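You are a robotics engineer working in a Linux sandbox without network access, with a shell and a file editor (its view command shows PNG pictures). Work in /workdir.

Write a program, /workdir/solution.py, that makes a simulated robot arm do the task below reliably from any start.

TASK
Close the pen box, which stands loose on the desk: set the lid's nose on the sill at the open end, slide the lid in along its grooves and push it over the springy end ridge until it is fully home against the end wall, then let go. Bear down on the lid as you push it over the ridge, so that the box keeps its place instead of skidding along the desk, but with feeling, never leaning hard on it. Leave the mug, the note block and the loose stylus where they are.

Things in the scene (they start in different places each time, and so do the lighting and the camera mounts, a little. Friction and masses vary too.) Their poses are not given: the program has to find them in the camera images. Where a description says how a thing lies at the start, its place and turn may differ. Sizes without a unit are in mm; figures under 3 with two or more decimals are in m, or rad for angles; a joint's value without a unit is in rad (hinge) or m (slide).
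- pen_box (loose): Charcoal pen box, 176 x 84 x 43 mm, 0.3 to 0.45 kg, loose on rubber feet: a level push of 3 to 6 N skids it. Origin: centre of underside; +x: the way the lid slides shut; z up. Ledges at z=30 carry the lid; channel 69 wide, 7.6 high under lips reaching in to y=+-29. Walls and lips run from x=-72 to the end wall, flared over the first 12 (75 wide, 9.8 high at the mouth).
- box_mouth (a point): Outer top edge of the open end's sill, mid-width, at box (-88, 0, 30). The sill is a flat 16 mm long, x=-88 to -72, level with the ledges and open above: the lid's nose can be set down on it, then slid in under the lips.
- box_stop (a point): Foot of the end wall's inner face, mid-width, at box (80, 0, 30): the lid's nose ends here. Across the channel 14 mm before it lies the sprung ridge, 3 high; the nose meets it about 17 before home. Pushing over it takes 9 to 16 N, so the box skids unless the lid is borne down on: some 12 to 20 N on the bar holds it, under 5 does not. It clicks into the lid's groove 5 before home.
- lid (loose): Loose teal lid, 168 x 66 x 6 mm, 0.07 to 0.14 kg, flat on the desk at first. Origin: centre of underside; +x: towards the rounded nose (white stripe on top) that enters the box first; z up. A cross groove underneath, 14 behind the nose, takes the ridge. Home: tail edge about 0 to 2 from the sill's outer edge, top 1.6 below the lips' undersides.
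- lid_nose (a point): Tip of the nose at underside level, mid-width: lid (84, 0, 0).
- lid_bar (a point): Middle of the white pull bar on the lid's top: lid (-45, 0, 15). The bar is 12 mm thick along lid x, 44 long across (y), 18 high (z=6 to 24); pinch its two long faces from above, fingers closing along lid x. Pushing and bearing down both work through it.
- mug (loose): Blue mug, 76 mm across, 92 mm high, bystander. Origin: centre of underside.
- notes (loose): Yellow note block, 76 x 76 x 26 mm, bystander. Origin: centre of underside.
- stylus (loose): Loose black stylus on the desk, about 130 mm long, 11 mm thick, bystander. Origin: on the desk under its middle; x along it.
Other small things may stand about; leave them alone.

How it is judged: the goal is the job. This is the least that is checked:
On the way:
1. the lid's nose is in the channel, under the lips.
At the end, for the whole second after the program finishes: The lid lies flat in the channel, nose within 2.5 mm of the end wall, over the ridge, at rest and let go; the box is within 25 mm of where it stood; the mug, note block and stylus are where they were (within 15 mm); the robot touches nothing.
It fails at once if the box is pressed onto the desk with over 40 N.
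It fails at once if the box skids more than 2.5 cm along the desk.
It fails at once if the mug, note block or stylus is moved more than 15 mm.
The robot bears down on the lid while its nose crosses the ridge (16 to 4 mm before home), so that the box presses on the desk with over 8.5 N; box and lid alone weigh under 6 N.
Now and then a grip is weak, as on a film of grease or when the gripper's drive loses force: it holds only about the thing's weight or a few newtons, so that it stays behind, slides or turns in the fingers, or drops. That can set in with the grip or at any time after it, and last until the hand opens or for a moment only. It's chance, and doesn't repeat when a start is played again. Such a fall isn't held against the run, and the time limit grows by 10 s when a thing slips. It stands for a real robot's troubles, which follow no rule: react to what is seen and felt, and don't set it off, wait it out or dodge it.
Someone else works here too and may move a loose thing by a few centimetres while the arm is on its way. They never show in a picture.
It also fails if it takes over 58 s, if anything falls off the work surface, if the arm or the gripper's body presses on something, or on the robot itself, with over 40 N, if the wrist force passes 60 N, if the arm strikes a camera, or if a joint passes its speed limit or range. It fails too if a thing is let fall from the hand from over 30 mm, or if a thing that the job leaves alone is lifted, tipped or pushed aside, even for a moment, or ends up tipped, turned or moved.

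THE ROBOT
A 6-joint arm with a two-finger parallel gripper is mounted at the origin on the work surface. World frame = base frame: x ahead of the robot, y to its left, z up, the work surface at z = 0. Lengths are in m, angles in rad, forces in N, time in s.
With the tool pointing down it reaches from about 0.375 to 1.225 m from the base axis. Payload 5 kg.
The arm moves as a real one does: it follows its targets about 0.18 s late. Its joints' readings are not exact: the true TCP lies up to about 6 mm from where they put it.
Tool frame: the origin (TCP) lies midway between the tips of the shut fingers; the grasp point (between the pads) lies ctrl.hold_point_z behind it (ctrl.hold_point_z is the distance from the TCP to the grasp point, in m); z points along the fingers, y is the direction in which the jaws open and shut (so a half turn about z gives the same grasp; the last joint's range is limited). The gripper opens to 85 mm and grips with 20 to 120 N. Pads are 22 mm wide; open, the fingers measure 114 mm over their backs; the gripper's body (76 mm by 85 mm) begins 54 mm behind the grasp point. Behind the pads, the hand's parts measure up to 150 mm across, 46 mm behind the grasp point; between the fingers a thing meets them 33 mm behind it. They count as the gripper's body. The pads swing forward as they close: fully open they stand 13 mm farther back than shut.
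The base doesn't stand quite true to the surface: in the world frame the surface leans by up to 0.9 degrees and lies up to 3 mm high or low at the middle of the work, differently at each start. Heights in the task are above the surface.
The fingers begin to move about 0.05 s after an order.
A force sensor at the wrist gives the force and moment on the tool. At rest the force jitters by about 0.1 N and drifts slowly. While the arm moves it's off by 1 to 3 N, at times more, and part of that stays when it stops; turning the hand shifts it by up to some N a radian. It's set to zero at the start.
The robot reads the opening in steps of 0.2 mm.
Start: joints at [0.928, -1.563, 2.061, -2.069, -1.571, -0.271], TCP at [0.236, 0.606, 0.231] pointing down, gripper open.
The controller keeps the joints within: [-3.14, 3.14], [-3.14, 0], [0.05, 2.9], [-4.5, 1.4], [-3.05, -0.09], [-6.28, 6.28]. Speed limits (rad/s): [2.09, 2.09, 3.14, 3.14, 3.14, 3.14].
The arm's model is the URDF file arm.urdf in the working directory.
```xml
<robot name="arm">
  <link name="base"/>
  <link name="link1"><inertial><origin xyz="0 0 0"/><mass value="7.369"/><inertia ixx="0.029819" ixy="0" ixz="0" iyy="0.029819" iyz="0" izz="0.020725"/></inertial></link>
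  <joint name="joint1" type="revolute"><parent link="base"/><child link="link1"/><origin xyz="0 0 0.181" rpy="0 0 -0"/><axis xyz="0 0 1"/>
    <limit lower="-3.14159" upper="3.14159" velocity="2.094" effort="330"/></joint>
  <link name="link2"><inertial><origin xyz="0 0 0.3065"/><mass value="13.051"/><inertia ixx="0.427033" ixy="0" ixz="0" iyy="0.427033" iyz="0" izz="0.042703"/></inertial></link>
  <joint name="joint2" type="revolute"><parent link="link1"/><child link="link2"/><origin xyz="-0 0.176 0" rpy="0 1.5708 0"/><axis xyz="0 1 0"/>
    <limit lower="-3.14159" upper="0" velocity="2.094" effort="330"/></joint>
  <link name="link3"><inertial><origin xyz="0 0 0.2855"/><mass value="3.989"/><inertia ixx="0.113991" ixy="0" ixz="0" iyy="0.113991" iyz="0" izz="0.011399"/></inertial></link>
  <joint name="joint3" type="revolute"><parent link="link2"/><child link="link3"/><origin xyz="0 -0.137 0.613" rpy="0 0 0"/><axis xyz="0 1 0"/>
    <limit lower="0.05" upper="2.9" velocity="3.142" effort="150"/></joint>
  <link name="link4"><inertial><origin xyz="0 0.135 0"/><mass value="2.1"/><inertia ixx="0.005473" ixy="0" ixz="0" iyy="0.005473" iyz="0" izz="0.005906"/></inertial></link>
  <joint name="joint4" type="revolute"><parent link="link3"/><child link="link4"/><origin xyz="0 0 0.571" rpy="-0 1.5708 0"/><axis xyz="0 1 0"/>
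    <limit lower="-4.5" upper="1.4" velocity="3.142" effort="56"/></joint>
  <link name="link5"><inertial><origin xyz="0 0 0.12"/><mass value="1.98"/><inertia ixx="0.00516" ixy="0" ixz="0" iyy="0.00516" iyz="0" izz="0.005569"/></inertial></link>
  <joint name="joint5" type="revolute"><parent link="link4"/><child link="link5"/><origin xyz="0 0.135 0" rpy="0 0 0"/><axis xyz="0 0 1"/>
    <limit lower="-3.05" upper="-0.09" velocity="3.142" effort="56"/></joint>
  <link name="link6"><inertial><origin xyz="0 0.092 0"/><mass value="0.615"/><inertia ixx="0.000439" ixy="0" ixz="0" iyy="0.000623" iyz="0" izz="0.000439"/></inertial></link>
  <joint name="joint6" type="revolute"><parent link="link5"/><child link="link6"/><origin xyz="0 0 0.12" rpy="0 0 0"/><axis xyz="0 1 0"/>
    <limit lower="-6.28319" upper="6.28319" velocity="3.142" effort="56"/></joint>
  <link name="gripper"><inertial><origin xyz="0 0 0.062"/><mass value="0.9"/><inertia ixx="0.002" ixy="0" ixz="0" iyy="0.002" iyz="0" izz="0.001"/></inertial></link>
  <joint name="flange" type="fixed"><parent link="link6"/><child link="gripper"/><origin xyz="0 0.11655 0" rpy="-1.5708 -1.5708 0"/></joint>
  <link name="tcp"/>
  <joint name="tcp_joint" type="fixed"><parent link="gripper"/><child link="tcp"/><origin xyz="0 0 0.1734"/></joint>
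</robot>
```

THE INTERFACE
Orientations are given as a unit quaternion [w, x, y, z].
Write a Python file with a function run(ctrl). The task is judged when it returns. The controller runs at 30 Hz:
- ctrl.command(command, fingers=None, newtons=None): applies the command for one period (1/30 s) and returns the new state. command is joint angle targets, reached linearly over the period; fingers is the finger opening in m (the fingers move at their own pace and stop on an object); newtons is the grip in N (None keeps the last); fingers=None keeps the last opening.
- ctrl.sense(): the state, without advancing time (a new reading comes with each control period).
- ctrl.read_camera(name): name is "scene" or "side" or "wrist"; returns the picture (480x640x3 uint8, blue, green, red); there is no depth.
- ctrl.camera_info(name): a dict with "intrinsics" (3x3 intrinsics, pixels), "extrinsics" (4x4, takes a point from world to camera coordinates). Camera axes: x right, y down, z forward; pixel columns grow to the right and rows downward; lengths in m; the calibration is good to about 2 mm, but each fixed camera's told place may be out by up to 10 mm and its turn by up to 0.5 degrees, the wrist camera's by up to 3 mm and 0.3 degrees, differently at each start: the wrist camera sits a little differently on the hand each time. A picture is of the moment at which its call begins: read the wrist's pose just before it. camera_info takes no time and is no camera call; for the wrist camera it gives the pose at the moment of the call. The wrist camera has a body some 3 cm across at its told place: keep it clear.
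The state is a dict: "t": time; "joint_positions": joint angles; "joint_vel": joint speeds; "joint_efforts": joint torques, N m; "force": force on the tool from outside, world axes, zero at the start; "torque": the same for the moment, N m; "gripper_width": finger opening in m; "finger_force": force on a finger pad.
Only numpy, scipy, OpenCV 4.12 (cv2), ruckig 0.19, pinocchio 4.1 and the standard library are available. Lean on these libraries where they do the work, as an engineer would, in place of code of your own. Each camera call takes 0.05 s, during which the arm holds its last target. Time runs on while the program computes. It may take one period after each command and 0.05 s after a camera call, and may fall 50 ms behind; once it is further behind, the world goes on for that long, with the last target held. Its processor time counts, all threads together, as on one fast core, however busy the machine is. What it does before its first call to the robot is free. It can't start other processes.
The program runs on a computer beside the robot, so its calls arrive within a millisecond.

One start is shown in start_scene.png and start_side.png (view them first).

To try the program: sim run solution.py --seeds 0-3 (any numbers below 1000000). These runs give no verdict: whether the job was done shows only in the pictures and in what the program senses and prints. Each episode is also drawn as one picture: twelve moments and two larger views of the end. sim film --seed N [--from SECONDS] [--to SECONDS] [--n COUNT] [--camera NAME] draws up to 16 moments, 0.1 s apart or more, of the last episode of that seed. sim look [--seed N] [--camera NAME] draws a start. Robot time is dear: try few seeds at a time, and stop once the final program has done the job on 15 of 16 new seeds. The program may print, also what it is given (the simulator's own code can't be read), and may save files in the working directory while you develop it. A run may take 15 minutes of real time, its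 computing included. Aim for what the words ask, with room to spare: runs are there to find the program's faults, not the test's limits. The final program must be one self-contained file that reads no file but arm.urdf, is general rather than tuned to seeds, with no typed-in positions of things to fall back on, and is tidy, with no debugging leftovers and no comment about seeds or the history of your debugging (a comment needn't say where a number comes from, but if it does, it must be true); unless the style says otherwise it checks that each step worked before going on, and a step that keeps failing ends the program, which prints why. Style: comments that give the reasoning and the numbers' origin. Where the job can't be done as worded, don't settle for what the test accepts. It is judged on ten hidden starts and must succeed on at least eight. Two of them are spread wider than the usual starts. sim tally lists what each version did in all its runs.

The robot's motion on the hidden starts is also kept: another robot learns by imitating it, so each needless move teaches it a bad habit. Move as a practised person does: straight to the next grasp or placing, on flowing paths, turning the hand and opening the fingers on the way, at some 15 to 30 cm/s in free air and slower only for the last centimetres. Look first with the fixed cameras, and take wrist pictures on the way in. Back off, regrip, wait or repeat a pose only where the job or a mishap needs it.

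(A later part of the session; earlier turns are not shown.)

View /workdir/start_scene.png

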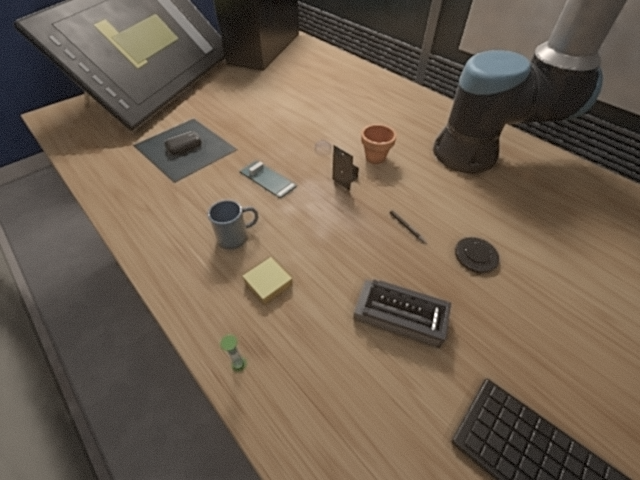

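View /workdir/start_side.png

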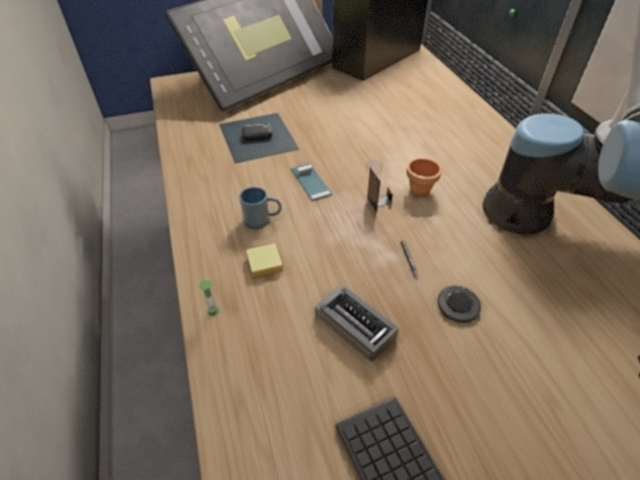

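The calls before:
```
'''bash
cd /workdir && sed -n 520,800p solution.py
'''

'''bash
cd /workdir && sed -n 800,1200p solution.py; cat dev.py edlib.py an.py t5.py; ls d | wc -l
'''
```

```text
# --------------------------------------------------------------------------------------------- motion

class Follower:
    """Numbers that go to their targets within limits of speed, acceleration and jerk."""

    def __init__(self, speed, acceleration, braking=None):
        n = len(speed)
        self.ruckig, self.trajectory, self.input = Ruckig(n), Trajectory(n), InputParameter(n)
        self.input.max_velocity, self.input.max_acceleration = speed, acceleration
        self.input.min_acceleration = [-a for a in braking or acceleration]
        self.input.max_jerk = [6 * a for a in acceleration]
        self.input.synchronization = Synchronization.No
        self.value, self.target, self.time = np.zeros(n), None, 0.

    def advance(self, target, dt):
        i = self.input
        if self.target is None or norm(target - self.target) > 1e-6:
            i.target_position, fresh = list(target), Trajectory(len(target))
            try:
                self.ruckig.calculate(i, fresh)
                self.trajectory, self.target, self.time = fresh, np.array(target), 0.
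            except RuckigError:     # a numerical corner: stay on the old trajectory and ask again next period
                pass
        self.time += dt
        i.current_position, i.current_velocity, i.current_acceleration = self.trajectory.at_time(self.time)
        self.value = np.array(i.current_position)
        return self.value


class Curve:
    """A Bezier curve between two hand poses. The hand turns within the stretch `turn` of its length."""

    def __init__(self, start, via, end, turn=(0, 1)):
        self.start, self.end, self.turn = start, end, turn
        controls = np.array([start[:3, 3], *via, end[:3, 3]])
        self.points = BPoly(controls[:, None], [0, 1])(np.linspace(0, 1, 300))
        self.run = np.r_[0, np.cumsum(norm(np.diff(self.points, axis=0), axis=1) + 1e-9)]
        self.length, self.rotation = self.run[-1], difference(end, start)[3:]

    def at(self, s):
        point = np.array([np.interp(s, self.run, axis) for axis in self.points.T])
        share = ease((s / self.length - self.turn[0]) / (self.turn[1] - self.turn[0]))
        return displaced(self.start, np.r_[point - self.start[:3, 3], share * self.rotation])


class Arm:
    def __init__(self, ctrl):
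        self.ctrl, self.kin = ctrl, Kinematics()
        self.state = ctrl.sense()
        self.q = np.array(self.state["joint_positions"])        # the joint targets last sent
        self.offsets = JOINT_OFFSETS.copy()                     # the joints' offsets now allowed for
        self.target = self.kin.forward(self.q + self.offsets)
        mount = inv(self.kin.forward(self.q)) @ inv(ctrl.camera_info("wrist")["extrinsics"])
        self.world = World(self.kin, mount)
        self.newtons = PINCH
        self.owed = 0.

    t = property(lambda self: self.state["t"])
    width = property(lambda self: self.state["gripper_width"])
    joints = property(lambda self: np.array(self.state["joint_positions"]))
    hand = property(lambda self: self.kin.forward(self.joints + self.offsets))
    wrench = property(lambda self: np.r_[self.state["force"], self.state["torque"]])

    def send(self, target=None, fingers=None):
        if target is not None:
            self.target = target
            q = self.kin.inverse(target, self.q + self.offsets) - self.offsets
            self.q = self.q + (q - self.q) / max(1, np.abs(q - self.q).max() / (1.8 * PERIOD))   # limit 2.09 rad/s
        self.state = self.ctrl.command(self.q, fingers=fingers, newtons=self.newtons)

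    def shoot(self, name):
        info = self.ctrl.camera_info(name)
        shot = Shot(name, info, self.ctrl.read_camera(name), self.joints, np.array(self.state["joint_vel"]))
        if name == "wrist":
            shot.hide_fingers(self.width)
            if not self.world.held:                 # a held lid moves with the camera and stays sharp
                shot.sweep = adjoint(inv(self.world.mount)) @ self.kin.jacobian(shot.q) @ shot.dq * EXPOSURE
        return shot

    def pace(self, picture):
        """How far a move advances in the next period. A camera call holds the arm, so the move gets half
        that time ahead before it and makes up the other half after it; the arm then runs on evenly."""
        lead = CAMERA_CALL / 2 if picture else 0
        dt, self.owed = PERIOD + self.owed + lead, lead
        return dt

    def settle(self, within=.5 * MM):
        for _ in range(15):
            if norm(self.hand[:3, 3] - self.target[:3, 3]) < within:
                break
            self.send()

    def tare(self):
        """The wrench that the sensor reads at rest, here and now."""
        readings = []
        for _ in range(3):
            self.send()
            readings.append(self.wrench)
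        return np.mean(readings, 0)

    def glide(self, curve, speed=.28, goal=None, look=None, guard=None, fingers=None):
        """Follow a curve, whose end bends towards goal().

        look(left) may name something to call that takes a picture; guard(left) is asked each period and
        may end the move. Both are told how much of the curve is left."""
        speed = min(speed, .8 * curve.length * np.ptp(curve.turn) / (norm(curve.rotation) + 1e-9))   # 1.2 rad/s
        along = Follower([speed], [.55], [.3])
        bend = Follower([.12] * 3 + [.6] * 3, [.5] * 3 + [2.5] * 3)
        while True:
            left = curve.length - along.value[0]
            picture = look(left) if look else None
            dt = self.pace(picture)
            wanted = difference(goal(), curve.end) if goal else np.zeros(6)
            lag = wanted - bend.advance(wanted, dt)
            lag = norm(lag[:3]) + .1 * norm(lag[3:])
            # If the goal has jumped, stay out of the last 4 cm until the hand has caught up with it.
            s = along.advance([curve.length if lag < .008 else max(curve.length - .04, 0)], dt)[0]
            if goal:
                self.offsets += .2 * (self.world.offsets - self.offsets)
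            self.send(displaced(curve.at(s), bend.value), fingers)
            if picture:
                picture()
            elif s > curve.length - 1e-5 and lag < 1e-4:
                return
            if guard and guard(left):
                return


# ------------------------------------------------------------------------------------------- the job

class Job:
    def __init__(self, ctrl):
        self.arm = Arm(ctrl)
        self.world = self.arm.world
        self.clutter = None
        self.last_look = 0.             # when the last picture was taken on the move
        self.last_firm = 0.             # when the grip was last felt to be firm
        self.on_desk = True             # whether the lid, when not held, lies flat on the desk
        self.grip_pose = None           # the lid in the hand when it was taken
        self.taken_from = None          # the lid's last place on the desk
        self.unmatched = list(SLABS)    # the things that the wrist camera has yet to see
        self.zero = None                # the force sensor's reading with nothing touched

    # ---- what is where

    def lid(self, hand=None):
        if not self.world.held:
            return self.world.pose["lid"]
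        return (self.arm.hand if hand is None else hand) @ self.world.pose["lid"]

    def nose(self):
        """The nose in the box's frame."""
        return apply(inv(self.world.pose["box"]) @ self.lid(), NOSE)

    def in_channel(self):
        x, y, z = self.nose()
        return x > CAUGHT_X and abs(y) < .008 and abs(z - LEDGE_Z) < .007

    def at_mouth(self):
        x, y, z = self.nose()
        return MOUTH_X - .003 < x <= CAUGHT_X and abs(y) < .012 and abs(z - LEDGE_Z) < .012

    def lid_edges(self):
        """The pieces of the lid's outline that the box's lips and walls do not cover."""
        x, y, z = apply(inv(self.world.pose["box"]) @ self.lid(), OUTLINES["lid"].mid).T
        return ~((x > LIPS_X - .008) & (np.abs(y) > .024) & (np.abs(y) < .045) & (z > .025) & (z < .043))

    def see_in_channel(self):
        """Observe the box, then the lid in its channel; says whether each was seen. With the lid in it,
        only the box's outer walls and its end wall keep their looks."""
        world, box = self.world, OUTLINES["box"]
        uncovered = np.where(box.across, box.mid[:, 0] > 0, box.kind == GREY)
        for _ in range(2):
            shot = self.arm.shoot("wrist")
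            seen = world.observe(shot, "box", uncovered), world.observe(shot, "lid", self.lid_edges())
            if all(seen):
                break
            for name in ("box", "lid"):             # look further afield
                world.loosen(name, spread(np.array([5, 1.5, .5]), .3))
        return seen

    def due(self, interval):
        if self.arm.t - self.last_look < interval:
            return False
        self.last_look = self.arm.t
        return True

    def in_sight(self, name, share):
        """Whether the wrist camera would now see this share of a thing above the fingers."""
        info = self.arm.ctrl.camera_info("wrist")
        points = apply(np.array(info["extrinsics"]) @ self.world.pose[name], OUTLINES[name].mid)
        u, v, w = np.array(info["intrinsics"]) @ points.T
        return np.mean((u > 5 * w) & (u < 635 * w) & (v > 5 * w) & (v < 330 * w)) >= share

    def survey(self):
        pads = self.arm.shoot("wrist")
        pads.hidden[:] = 0
        self.world.observe(pads, "pads")            # they show how the camera sits on the hand
        for _ in range(3):
            shots = [self.arm.shoot("scene"), self.arm.shoot("side")]
            missing = [name for name in ("box", "lid") if not self.world.discover(shots, name)]
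            if not missing:
                self.clutter = Clutter(self.world, shots)
                return
        raise GiveUp(f"cannot find the {' or the '.join(missing)}")

    # ---- taking the lid

    def grasp_pose(self):
        return self.world.pose["lid"] @ frame((BAR_X, 0, TIPS_Z))

    def reach(self):
        """Swing to the bar, seeing the box and then the lid with the wrist camera on the way."""
        arm, world = self.arm, self.world
        start, end = arm.target, self.grasp_pose()
        a, b = start[:3, 3], end[:3, 3]
        rise = end[:3, 2] * max(a[2] - b[2], .03)   # keep the height until nearly there: the desk is cluttered
        # The camera looks out to the hand's side. Bow the path if the box would lie too far out for it.
        middle = (a + b + rise) / 2
        if norm(b - a) > .4:
            aside = np.cross(UP, b - a) / norm((b - a)[:2])
            out = (world.pose["box"][:3, 3] - a) @ aside
            middle = middle + aside * np.clip(2.4 * (out - .11), 0, .3)     # the curve goes 0.42 of the way
        curve = Curve(start, [middle, b + rise, b + .6 * rise], end, (0, .6))
        misses = 2                                  # pictures in a row that have not shown the lid

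        def match():
            # A fixed camera's error and a thing's being moved look alike, unless that camera sees the
            # thing just before the wrist camera first does.
            shot = arm.shoot("scene")
            for name in [name for name in self.unmatched if self.in_sight(name, .7)]:
                self.unmatched.remove(name)
                if not world.follow(shot, name):
                    world.place(name, world.pose[name], LYING, "desk")
            self.last_look -= .25                   # so the wrist picture follows in 0.1 s

        def picture():
            nonlocal misses
            shot = arm.shoot("wrist")
            if self.on_desk and "box" not in self.unmatched and self.in_sight("box", .6):
                world.follow(shot, "box")
            if "lid" not in self.unmatched:
                found = world.follow(shot, "lid") if self.on_desk else world.observe(shot, "lid", self.lid_edges())
                misses = 0 if found else misses + 1

        def look(left):
            if any(self.in_sight(name, .9) for name in self.unmatched) and self.due(.15):
                return match
            interval = .15 if misses and left < .1 else .35
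            if left > .006 and (self.in_sight("box", .9) or self.in_sight("lid", .7)) and self.due(interval):
                return picture

        def turned():       # seen from close by, the lid points quite another way: too much for a bend
            return norm(difference(self.grasp_pose(), end)[3:]) > 60 * DEG

        def guard(left):
            if left < .03 and misses >= 2:
                raise Mishap("lost sight of the lid")
            if norm(arm.wrench[:3]) > 15:           # three times the sensor's worst error in motion
                raise Mishap("the hand ran into something")
            return turned()

        arm.glide(curve, goal=self.grasp_pose, look=look, guard=guard, fingers=OPEN)
        if turned():
            self.reach()

    def pinch(self):
        arm, world = self.arm, self.world
        arm.settle(3 * MM)
        if self.in_channel():                       # the last chance to read the sensor with nothing touched
            self.zero = arm.tare()
        widths, arm.newtons = [], PINCH
        while len(widths) < 30 and not (len(widths) > 5 and np.ptp(widths[-3:]) < .3 * MM):
            arm.send(fingers=0.)
            widths.append(arm.width)
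        if not self.on_bar():
            raise Mishap(f"the fingers closed to {arm.width / MM:.0f} mm, not on the bar")
        if self.on_desk:
            self.taken_from = world.pose["lid"]
        # The pads centre the bar and square it; its height, roll and place along the pads stay as seen.
        seen = inv(arm.hand) @ world.pose["lid"]
```

```text
        seen = inv(arm.hand) @ world.pose["lid"]
        _, y, z = apply(seen, (BAR_X, 0, 0))
        self.grip_pose = frame((-BAR_X, y, z), (angles(seen)[0], 0, 0))
        world.place("lid", self.grip_pose, spread(np.array([.3, 1, 1]), np.array([.3, .2, .2])))
        world.held, self.last_firm = True, arm.t

    def on_bar(self):
        return .008 < self.arm.width < .014         # the bar is 12 mm thick, and the pads give up to 2.5 mm

    def feel_grip(self):
        if not self.on_bar():
            raise Mishap("the lid slipped: the fingers' opening changed")
        if self.arm.state["finger_force"] > PINCH / 2:
            self.last_firm = self.arm.t
        elif self.arm.t > self.last_firm + .2:
            raise Mishap("the grip has lost its force")

    def see_grip(self):
        """Check that the lid still sits in the hand as it was taken, and refine how it does."""
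        world, shot, use = self.world, self.arm.shoot("wrist"), self.lid_edges()
        world.loosen("lid", spread(np.array([.05, .15, .15]), np.array([.1, .03, .03])))    # along the pads, mostly
        fit = world.fit(shot, "lid", use)
        if fit.hits < .8 * fit.seen or not fit.good:
            # Glare can wipe out edges too, so it is a slip only if a clearly other pose fits better or none does.
            other = Fit(shot, OUTLINES["lid"], world.predict(shot, "lid")[0], spread(4, 3), 12, use)
            if fit.hits < .35 * fit.seen or (other.hits > fit.hits + 3 and lid_shift(other.pose, fit.pose) > .003):
                raise Mishap("the lid slipped in the fingers")
            if not fit.good:
                world.loosen("lid", spread(1, .3))
        world.observe(shot, "lid", use)
        if lid_shift(world.pose["lid"], self.grip_pose) > .006:
            raise Mishap("the lid is creeping out of the fingers")

    # ---- bringing it to the box

    def hand_for(self, nose):
        """The hand pose that puts the nose at this place on the box, the lid parallel to the ledges."""
        return self.world.pose["box"] @ frame(np.subtract(nose, NOSE)) @ inv(self.world.pose["lid"])

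    def hover_pose(self):
        return self.hand_for((SILL_X, 0, LEDGE_Z + .005))       # heights are seen to some 2 mm

    def carry_curve(self):
        """A low arc, so that a fall does no harm; bowed or raised only if something is in the way."""
        start, end = self.arm.target, self.hover_pose()
        if self.at_mouth():                         # straight up could hook the nose under the lips
            return Curve(start, [self.hand_for((SILL_X - .003, 0, LEDGE_Z))[:3, 3]], end)
        a, b = start[:3, 3], end[:3, 3] - .04 * end[:3, 0]      # the nose comes in along the box's length
        options = []
        for z, price in ((.075, 0), (.17, 6)):      # the arcs peak with the lid some 5 and 14 cm up
            for bow in (0, -.07, .07, -.14, .14):
                middle = (a + b) / 2 + bow * np.cross(UP, b - a) / norm(b - a)
                curve = Curve(start, [(*a[:2], z), (*middle[:2], z), (*b[:2], z - .015)], end, (.1, .85))
                lids = [self.lid(curve.at(s)) for s in np.linspace(0, curve.length, 14)[1:-1]]
                # Up to the height of the mug and a centimetre more, keep 15 mm from tall things.
                crowding = sum(max(0, .015 - self.clutter.gap(lid, "tall")) for lid in lids if lid[2, 3] < .105)
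                if crowding == 0 and not options:
                    return curve
                options.append((300 * crowding + 15 * abs(bow) + price, curve))
        return min(options, key=lambda option: option[0])[1]

    def see_box(self):
        """The held lid keeps the box out of the wrist camera's view, so the fixed ones watch it. One is
        enough to say that it stands where it did; if it does not, both place it anew."""
        world, before = self.world, self.world.pose["box"]
        found = world.follow(self.arm.shoot("scene"), "box")
        if not found or norm(difference(world.pose["box"], before)[:3]) > .003:
            found = world.follow(self.arm.shoot("side"), "box") or found
        return found

    def carry(self):
        curve = self.carry_curve()
        box_checks = [left for left in (.6 * curve.length, .06) if left > .05]

        def look(left):
            if box_checks and left < box_checks[0] and self.due(.15):
                box_checks.pop(0)
                return self.see_box
            if .02 < left < curve.length - .012 and self.due(.35):
                return self.see_grip

        def guard(left):
            self.feel_grip()
            if left < curve.length - .01:           # the lid is off the desk
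                self.arm.newtons = GRIP
            if norm(self.arm.wrench[:3]) > 20:
                raise Mishap("the lid ran into something")

        self.arm.glide(curve, .22, self.hover_pose, look, guard)

    def set_down(self):
        """Check that all is lined up, then lower the nose until it is felt to touch the sill."""
        arm = self.arm
        if not self.see_box():
            raise Mishap("lost sight of the box")
        if norm(difference(self.hover_pose(), arm.target)[:3]) > .004:
            self.carry()
        self.see_grip()
        arm.settle(1 * MM)
        self.zero = arm.tare()
        start, error = arm.target, difference(self.hover_pose(), arm.target)
        for k in range(1, 30):                      # at 15 mm/s, to 7 mm below where the sill should be
            arm.send(displaced(start, error * ease(k / 8) - np.r_[.015 * k * PERIOD * UP, 0, 0, 0]))
            self.feel_grip()
            # The moment is the finer sense: 0.5 N at the nose, 0.13 m out, is ten times its jitter.
            if k > 3 and -(arm.wrench - self.zero)[3:] @ arm.target[:3, 1] > .06:
                return
        raise Mishap("the nose did not meet the sill")

    # ---- closing

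    def slide(self):
        """Slide the lid in, bear down, push it over the ridge, and stop on feeling the end wall."""
        arm, world = self.arm, self.world
        box, grip, arm.newtons = world.pose["box"], world.pose["lid"], GRIP
        # Start from where the lid is felt to lie. If it hangs askew, level it about the sill's edge,
        # or about the bar once that is over the box.
        lid = inv(box) @ self.lid()
        inside = np.array([min(apply(lid, NOSE)[0] - MOUTH_X, NOSE[0] - BAR_X), 0, 0])
        x, y, z = apply(lid, NOSE - inside) + inside
        if x < CAUGHT_X:
            z += .0007                              # about how far the grip had flexed when the touch was felt

        def pose(*nose):
            return box @ frame(np.subtract(nose, NOSE)) @ inv(grip)

        askew, started = difference(arm.hand, pose(x, y, z)), arm.t
        checks = [at for at in (CAUGHT_X + .005, .005) if at > x + .01]
        speed = sag = peak = blocked = 0
        friction, clicked = 6., x > HOME_X - .005
        while arm.t < started + 12:
            nose = apply(inv(box) @ arm.hand @ grip, NOSE)
            force = (arm.wrench - self.zero)[:3] @ box[:3, :3]
            push, side, load = -force[0], force[1], force[2]
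            self.feel_grip()

            # Bear down as the bar comes over the box (nose at 41 mm), and in full well before the ridge.
            wanted = BEAR * min(ease((nose[0] - .036) / .016), ease((arm.t - started) / .6))
            if nose[0] < RIDGE_X - .006 and arm.t > started + .5:
                # Friction takes about a quarter of the load, so 0.45 is generous; 3 N more could skid the box.
                blocked = blocked + 1 if push - .45 * abs(load) > 2.6 else 0
                if blocked >= 3:
                    raise Mishap("the lid is stuck in the channel")
            if RIDGE_X - .009 < nose[0] < RIDGE_X - .004 and load > 8:
                friction = min(push / load, .45) * BEAR
            # The push drops sharply as the ridge clicks into the groove; its next rise is the end wall.
            peak = max(peak, push)
            clicked = clicked or (nose[0] > HOME_X - .009 and push < peak - 5 and push < friction + 1)
            if clicked and push > friction + 5:
                return
            # With the 6 N that box and lid weigh at most, this load is still short of the 40 N limit.
            if push > 26 or load > 31 or nose[0] > HOME_X + .007:
                raise Mishap("the lid does not go home as it should")

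            if clicked or x > HOME_X - .001:
                pace = .005                         # the arm stops 0.18 s late, and the wall is hard
            elif x > RIDGE_X - .006:
                pace = np.interp(load, [10, 14], [0, .013])     # never onto the ridge without the load
            else:
                pace = np.interp(x, [-.062, -.045, .025, .047], [.04, .08, .08, .016])
            picture = checks and nose[0] > checks[0]
            dt = arm.pace(picture)
            speed += np.clip(pace - speed, -.3 * dt, .15 * dt)
            x += speed * dt
            # Give way to what the walls and ledges ask. The arm's stiffness is some 25 N/mm and it lags,
            # so 0.12 mm/s per N is as quick as stays calm; the dead bands cover the sensor's errors.
            y += .0008 * beyond(side, 1.2) * dt
            z += .00012 * (beyond(load - wanted - 1, 1) if wanted > 1 else beyond(load - .5, 1.5)) * dt
            z += .0002 * max(load - BEAR - 5, 0) * dt       # and sooner when the ridge lifts the lid
            sag += 2 * (y - nose[1]) * dt           # under load the arm also yields sideways: take that out
            arm.send(displaced(pose(x, y + sag, z - wanted / 35e3), askew * (1 - ease((arm.t - started) / .5))))
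            if picture:
                checks.pop(0)
                self.see_grip()
        raise Mishap("the lid does not get home in time")

    def let_go(self, rise):
        """Take the load off, open, and lift the hand clear."""
        arm, lid = self.arm, self.lid()
        if self.world.held:
            x, y, _ = self.nose()
            doubt = spread(np.array([4, 1.5, 1]), np.array([.5, 1, .5]))
            if self.in_channel() and x > .01:       # with its middle over the box, the lid lies flat on the ledges
                lid = self.world.pose["box"] @ frame(np.array([x, y, LEDGE_Z]) - NOSE)
                doubt = spread(np.array([4, 1.5, .2]), np.array([.1, .1, .5]))
            self.world.held = False
            self.world.place("lid", lid, doubt, "box")
            self.world.loosen("box", spread(np.array([3, 1.5, 0]), np.array([0, 0, .5])))   # it may have crept
        arm.send(arm.hand, fingers=OPEN)
        for _ in range(15):
            if arm.width > .02:
                break
            arm.send()
        level = frame(arm.target[:3, 3] + rise * UP, (0, 0, angles(arm.target)[2]))
        arm.glide(Curve(arm.target, [arm.target[:3, 3] + rise / 2 * arm.target[:3, 2]], level, (.3, 1)))
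        arm.settle(4 * MM)

    def verify(self):
        """See from above that the lid is home and has stayed there."""
        if not all(self.see_in_channel()):
            print("The click and the end wall were felt, but the camera could not confirm that the lid is home.")
            return
        gap = HOME_X - self.nose()[0]
        if gap > .002:                              # 2.5 mm are allowed, and the gap is seen to about 0.5 mm
            raise Mishap(f"the lid is {gap / MM:.1f} mm short of home")
        print(f"Closed: the nose is seen {gap / MM:.1f} mm from the end wall.")

    # ---- after a mishap

    def holding(self):
        return self.world.held and self.arm.width > .005

    def put_down(self):
        """Lay a badly held lid on the nearest bare desk, which at worst is where it was taken from."""
        arm, world = self.arm, self.world
        box, here = world.pose["box"], world.on_desk(self.lid())
        if self.nose()[0] > MOUTH_X - .015:
            here = frame(box[:3, 0] * (MOUTH_X - .015 - self.nose()[0])) @ here
        way = difference(self.taken_from, here)
        spots = [displaced(here, way * share) for share in np.linspace(0, 1, 9)]
        spot = next((spot for spot in spots if self.clutter.gap(spot, "any") > 0), spots[-1])
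        end = spot @ inv(self.grip_pose)
        arm.newtons, zero = PINCH, arm.tare()

        def landed(_):
            return not self.holding() or (arm.wrench - zero)[2] > 5

        # The lid may have slid down by the pads' 15 mm of hold and land early, so that stretch is felt out.
        near = frame(np.clip(arm.target[2, 3] - end[2, 3], 0, .015) * UP) @ end
        above = (*end[:2, 3], max(arm.target[2, 3], near[2, 3]))
        if self.holding() and norm(difference(near, arm.target)[:3]) > .005:
            arm.glide(Curve(arm.target, [above] * 3, near, (0, .7)), .15, guard=landed)
        if not landed(0):
            arm.glide(Curve(arm.target, [], frame(-.002 * UP) @ end), .02, guard=landed)

    def find_lid(self):
        """From above, find the lid however it lies: in the channel, on the desk, or leaning on the box."""
        arm, world = self.arm, self.world
        self.unmatched = []
        if self.in_channel() and self.see_in_channel()[1]:
            self.on_desk = False
            return
        if self.in_channel() and self.nose()[0] > .01:      # it cannot have fallen out from so far in
            raise GiveUp("cannot see the lid in the channel")
        wrist, *fixed = [arm.shoot(name) for name in ("wrist", "scene", "side")]
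        for shot in (wrist, *fixed):
            world.follow(shot, "box")
        camera = world.camera(wrist)
        # Ways to lie, as (height of the middle, roll, pitch): flat, one end or side on the sill, on the box.
        leans = [(0, 0, 0), (.015, 0, -.18), (.015, 0, .18), (.015, .4, 0), (.015, -.4, 0), (.03, 0, 0), (.043, 0, 0)]
        guesses = [world.pose["lid"]]
        for z in {lean[0] for lean in leans}:
            x, y, yaw = search("lid", [(wrist, camera)], world.pose["lid"][:3, 3], .12,
                               np.arange(0, 180, 6) * DEG, .005, lift=z)[0]
            guesses += [frame((x, y, z), (roll, pitch, yaw + flip))
                        for height, roll, pitch in leans if height == z for flip in (0, np.pi)]
        fit = world.best_fit(wrist, "lid", guesses, FALLEN)
        if fit.good and fit.hits >= 16:
            lid = camera @ fit.pose
            off_desk = difference(lid, world.on_desk(lid))
            self.on_desk = abs(off_desk[2]) < .006 and norm(off_desk[3:]) < 4 * DEG
            if self.on_desk:
                world.place("lid", world.on_desk(lid), LYING, "desk")
            else:
                world.place("lid", lid, spread(4, 2))
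            world.observe(wrist, "lid", self.lid_edges())
        elif world.discover(fixed, "lid"):
            self.on_desk = True
        else:
            raise GiveUp("cannot find the lid again")
        if world.pose["lid"][2, 2] < np.cos(35 * DEG):
            raise GiveUp("the lid stands too steeply to be taken from above")

    def recover(self):
        """Get the lid safely out of the hand (which also ends a weak grip) and see where it is."""
        if self.holding() and not self.in_channel():
            self.put_down()
        self.let_go(max(.11 - self.arm.target[2, 3], .01))      # from this height the camera sees 25 cm each way
        self.find_lid()

    def run(self):
        self.survey()
        for _ in range(ATTEMPTS):
            try:
                self.reach()
                self.pinch()
                if not self.in_channel():
                    self.carry()
                    self.set_down()
                self.slide()
                self.let_go(.06)
                self.verify()
                return
            except Mishap as mishap:
                print(f"At {self.arm.t:.1f} s {mishap}.")
                self.recover()
        raise GiveUp(f"no success in {ATTEMPTS} attempts")


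def run(ctrl):
    try:
        Job(ctrl).run()
    except GiveUp as reason:
        print(f"Stopped: {reason}.")
import pickle,os,time,traceback
exec(open('solution.py').read().replace('def run(ctrl):','def run0(ctrl):'))
LOG=dict(ticks=[],shots=[],obs=[],ph=[]);JOB=[]
class Spy:
    def __init__(s,c): s.c=c;s.info=None
    def __getattr__(s,n): return getattr(s.c,n)
    def command(s,q,fingers=None,newtons=None):
        st=s.c.command(q,fingers=fingers,newtons=newtons);j=JOB[0];w=j.world
        LOG['ticks'].append(dict(st,q=q.copy(),box=w.pose['box'],lid=w.pose['lid'],held=w.held,off=j.arm.offsets.copy()));return st
def wrap():
    i0=Job.__init__
    def init(s,c): JOB.append(s);i0(s,c)
    Job.__init__=init
    sh=Arm.shoot
    def shoot(s,n):
        x=sh(s,n);x.id=len(LOG['shots']);LOG['shots'].append(dict(name=n,image=x.image,K=x.K,told=x.told,q=x.q,dq=x.dq,t=s.t,width=s.width));return x
    Arm.shoot=shoot
    ob=World.observe;ft=World.fit;last=[None]
    def fit(s,*a,**k): last[0]=ft(s,*a,**k);return last[0]
    World.fit=fit
    def observe(s,shot,name,use=True,guess=None):
        g=ob(s,shot,name,use,guess);f=last[0]
        LOG['obs'].append(dict(id=shot.id,cam=shot.name,name=name,t=JOB[0].arm.t,T=f.pose,hits=f.hits,seen=f.seen,good=f.good,sur=f.surprise,d=f.change,use=use,hidden=np.packbits(shot.hidden),pose=s.pose.get(name,s.pose['wrist']),held=s.held));return g
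    World.observe=observe
    for n in [n for n in ('survey','reach','pinch','carry','set_down','slide','press_home','let_go','put_down','recover','find_lid','verify','withdraw') if hasattr(Job,n)]:
        def mk(n,f):
            def g(s,*a,**k): LOG['ph'].append((n,round(s.arm.t,2)));return f(s,*a,**k)
            return g
        setattr(Job,n,mk(n,getattr(Job,n)))
wrap()
if os.path.exists('hook.py'): exec(open('hook.py').read())
def run(ctrl):
    try: run0(Spy(ctrl))
    except Exception: traceback.print_exc(file=__import__('sys').stdout)
    key=int(abs(LOG['shots'][1]['told'][0,3])*1e6)
    print(key,' '.join(f'{n}@{t}' for n,t in LOG['ph']))
    LOG['off']=JOB[0].world.offsets;LOG['pose']=JOB[0].world.pose
    pickle.dump(LOG,open(f'd/r{key}.pkl','wb'))
s=open('solution.py').read()
def rep(a,b):
    global s
    assert s.count(a)==1,(s.count(a),a); s=s.replace(a,b)
def between(a,b,new):
    global s
    i=s.index(a);j=s.index(b,i) if b else len(s); s=s[:i]+new+s[j:]
def save(): open('solution.py','w').write(s)
from solution import *
from plot import plot
import pickle,sys,glob,os
np.set_printoptions(precision=2,suppress=True,linewidth=170)
f=f'd/r{sys.argv[1]}.pkl' if len(sys.argv)>1 and sys.argv[1]!='-' else max(glob.glob('d/r*.pkl'),key=os.path.getmtime)
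L=pickle.load(open(f,'rb'));kin=Kinematics()
for o in L['obs']: print(o['id'],f"{o['t']:.2f}",o['cam'],o['name'],o['good'],f"{o['hits']}/{o['seen']} s={o['sur']:.1f}",o['d'][:3]/MM,o['d'][3:]/DEG,'|',o['pose'][:3,3]/MM,angles(o['pose'])/DEG)
print(L['off']/DEG)
ph=dict(L['ph'][::-1]);t0=float(sys.argv[2]) if len(sys.argv)>2 else ph.get('set_down',0)
T=[k for k in L['ticks'] if k['t']>=t0];t=np.array([k['t'] for k in T]);B=T[0]['box'];G=[k for k in T if k['held']][0]['lid']
nose=lambda q,k:apply(inv(B)@kin.forward(q+k['off'])@G,NOSE)/MM
A=np.array([nose(np.array(k['joint_positions']),k) for k in T]);C=np.array([nose(k['q'],k) for k in T])
plot(t,[('x',np.c_[A[:,0],C[:,0]]),('y,z-30 act/cmd',np.c_[A[:,1],A[:,2]-30,C[:,1],C[:,2]-30].clip(-6,6)),('F',[k['force']@B[:3,:3] for k in T]),('M',[k['torque']@B[:3,:3] for k in T]),('w',np.array([k['gripper_width']/MM for k in T]).clip(0,16)),('ff',[k['finger_force'] for k in T])],'p.png')
from solution import *
import pickle,time
np.set_printoptions(precision=2,suppress=True,linewidth=170)
kin=Kinematics();ims=[]
for k in range(12):
    D=pickle.load(open(f'd/start{k}.pkl','rb'));q=np.array(D['s']['joint_positions'])
    S={n:Shot(n,D[n][1],D[n][0],q) for n in('wrist','scene','side')}
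    w=World(kin,inv(kin.forward(q))@S['wrist'].told)
    f=w.fit(S['wrist'],'pads');w.observe(S['wrist'],'pads');t=time.time()
    o=f'{k} pads {f.good} {f.hits}/{f.seen} {f.change[:3]/MM} s={f.surprise:.1f}'
    sh=[S['scene'],S['side']]
    for n in('box','lid'):
        ok=w.discover(sh,n);o+=f' {n} {ok} {w.pose[n][:3,3]/MM} {angles(w.pose[n])[2]/DEG:.1f}'
    c=Clutter(w,sh);print(o,f'{time.time()-t:.2f}')
    ims.append(np.dstack([(c.room['any']>0)*255,(c.room['any']>0)*255,np.where(c.room['tall']>0,(c.room['any']>0)*255,255)]).astype('u1').transpose(1,0,2)[::-1,::-1])
cv2.imwrite('m.png',cv2.resize(np.vstack([np.hstack(ims[i:i+4]) for i in range(0,12,4)]),None,fx=2,fy=2))
34
```

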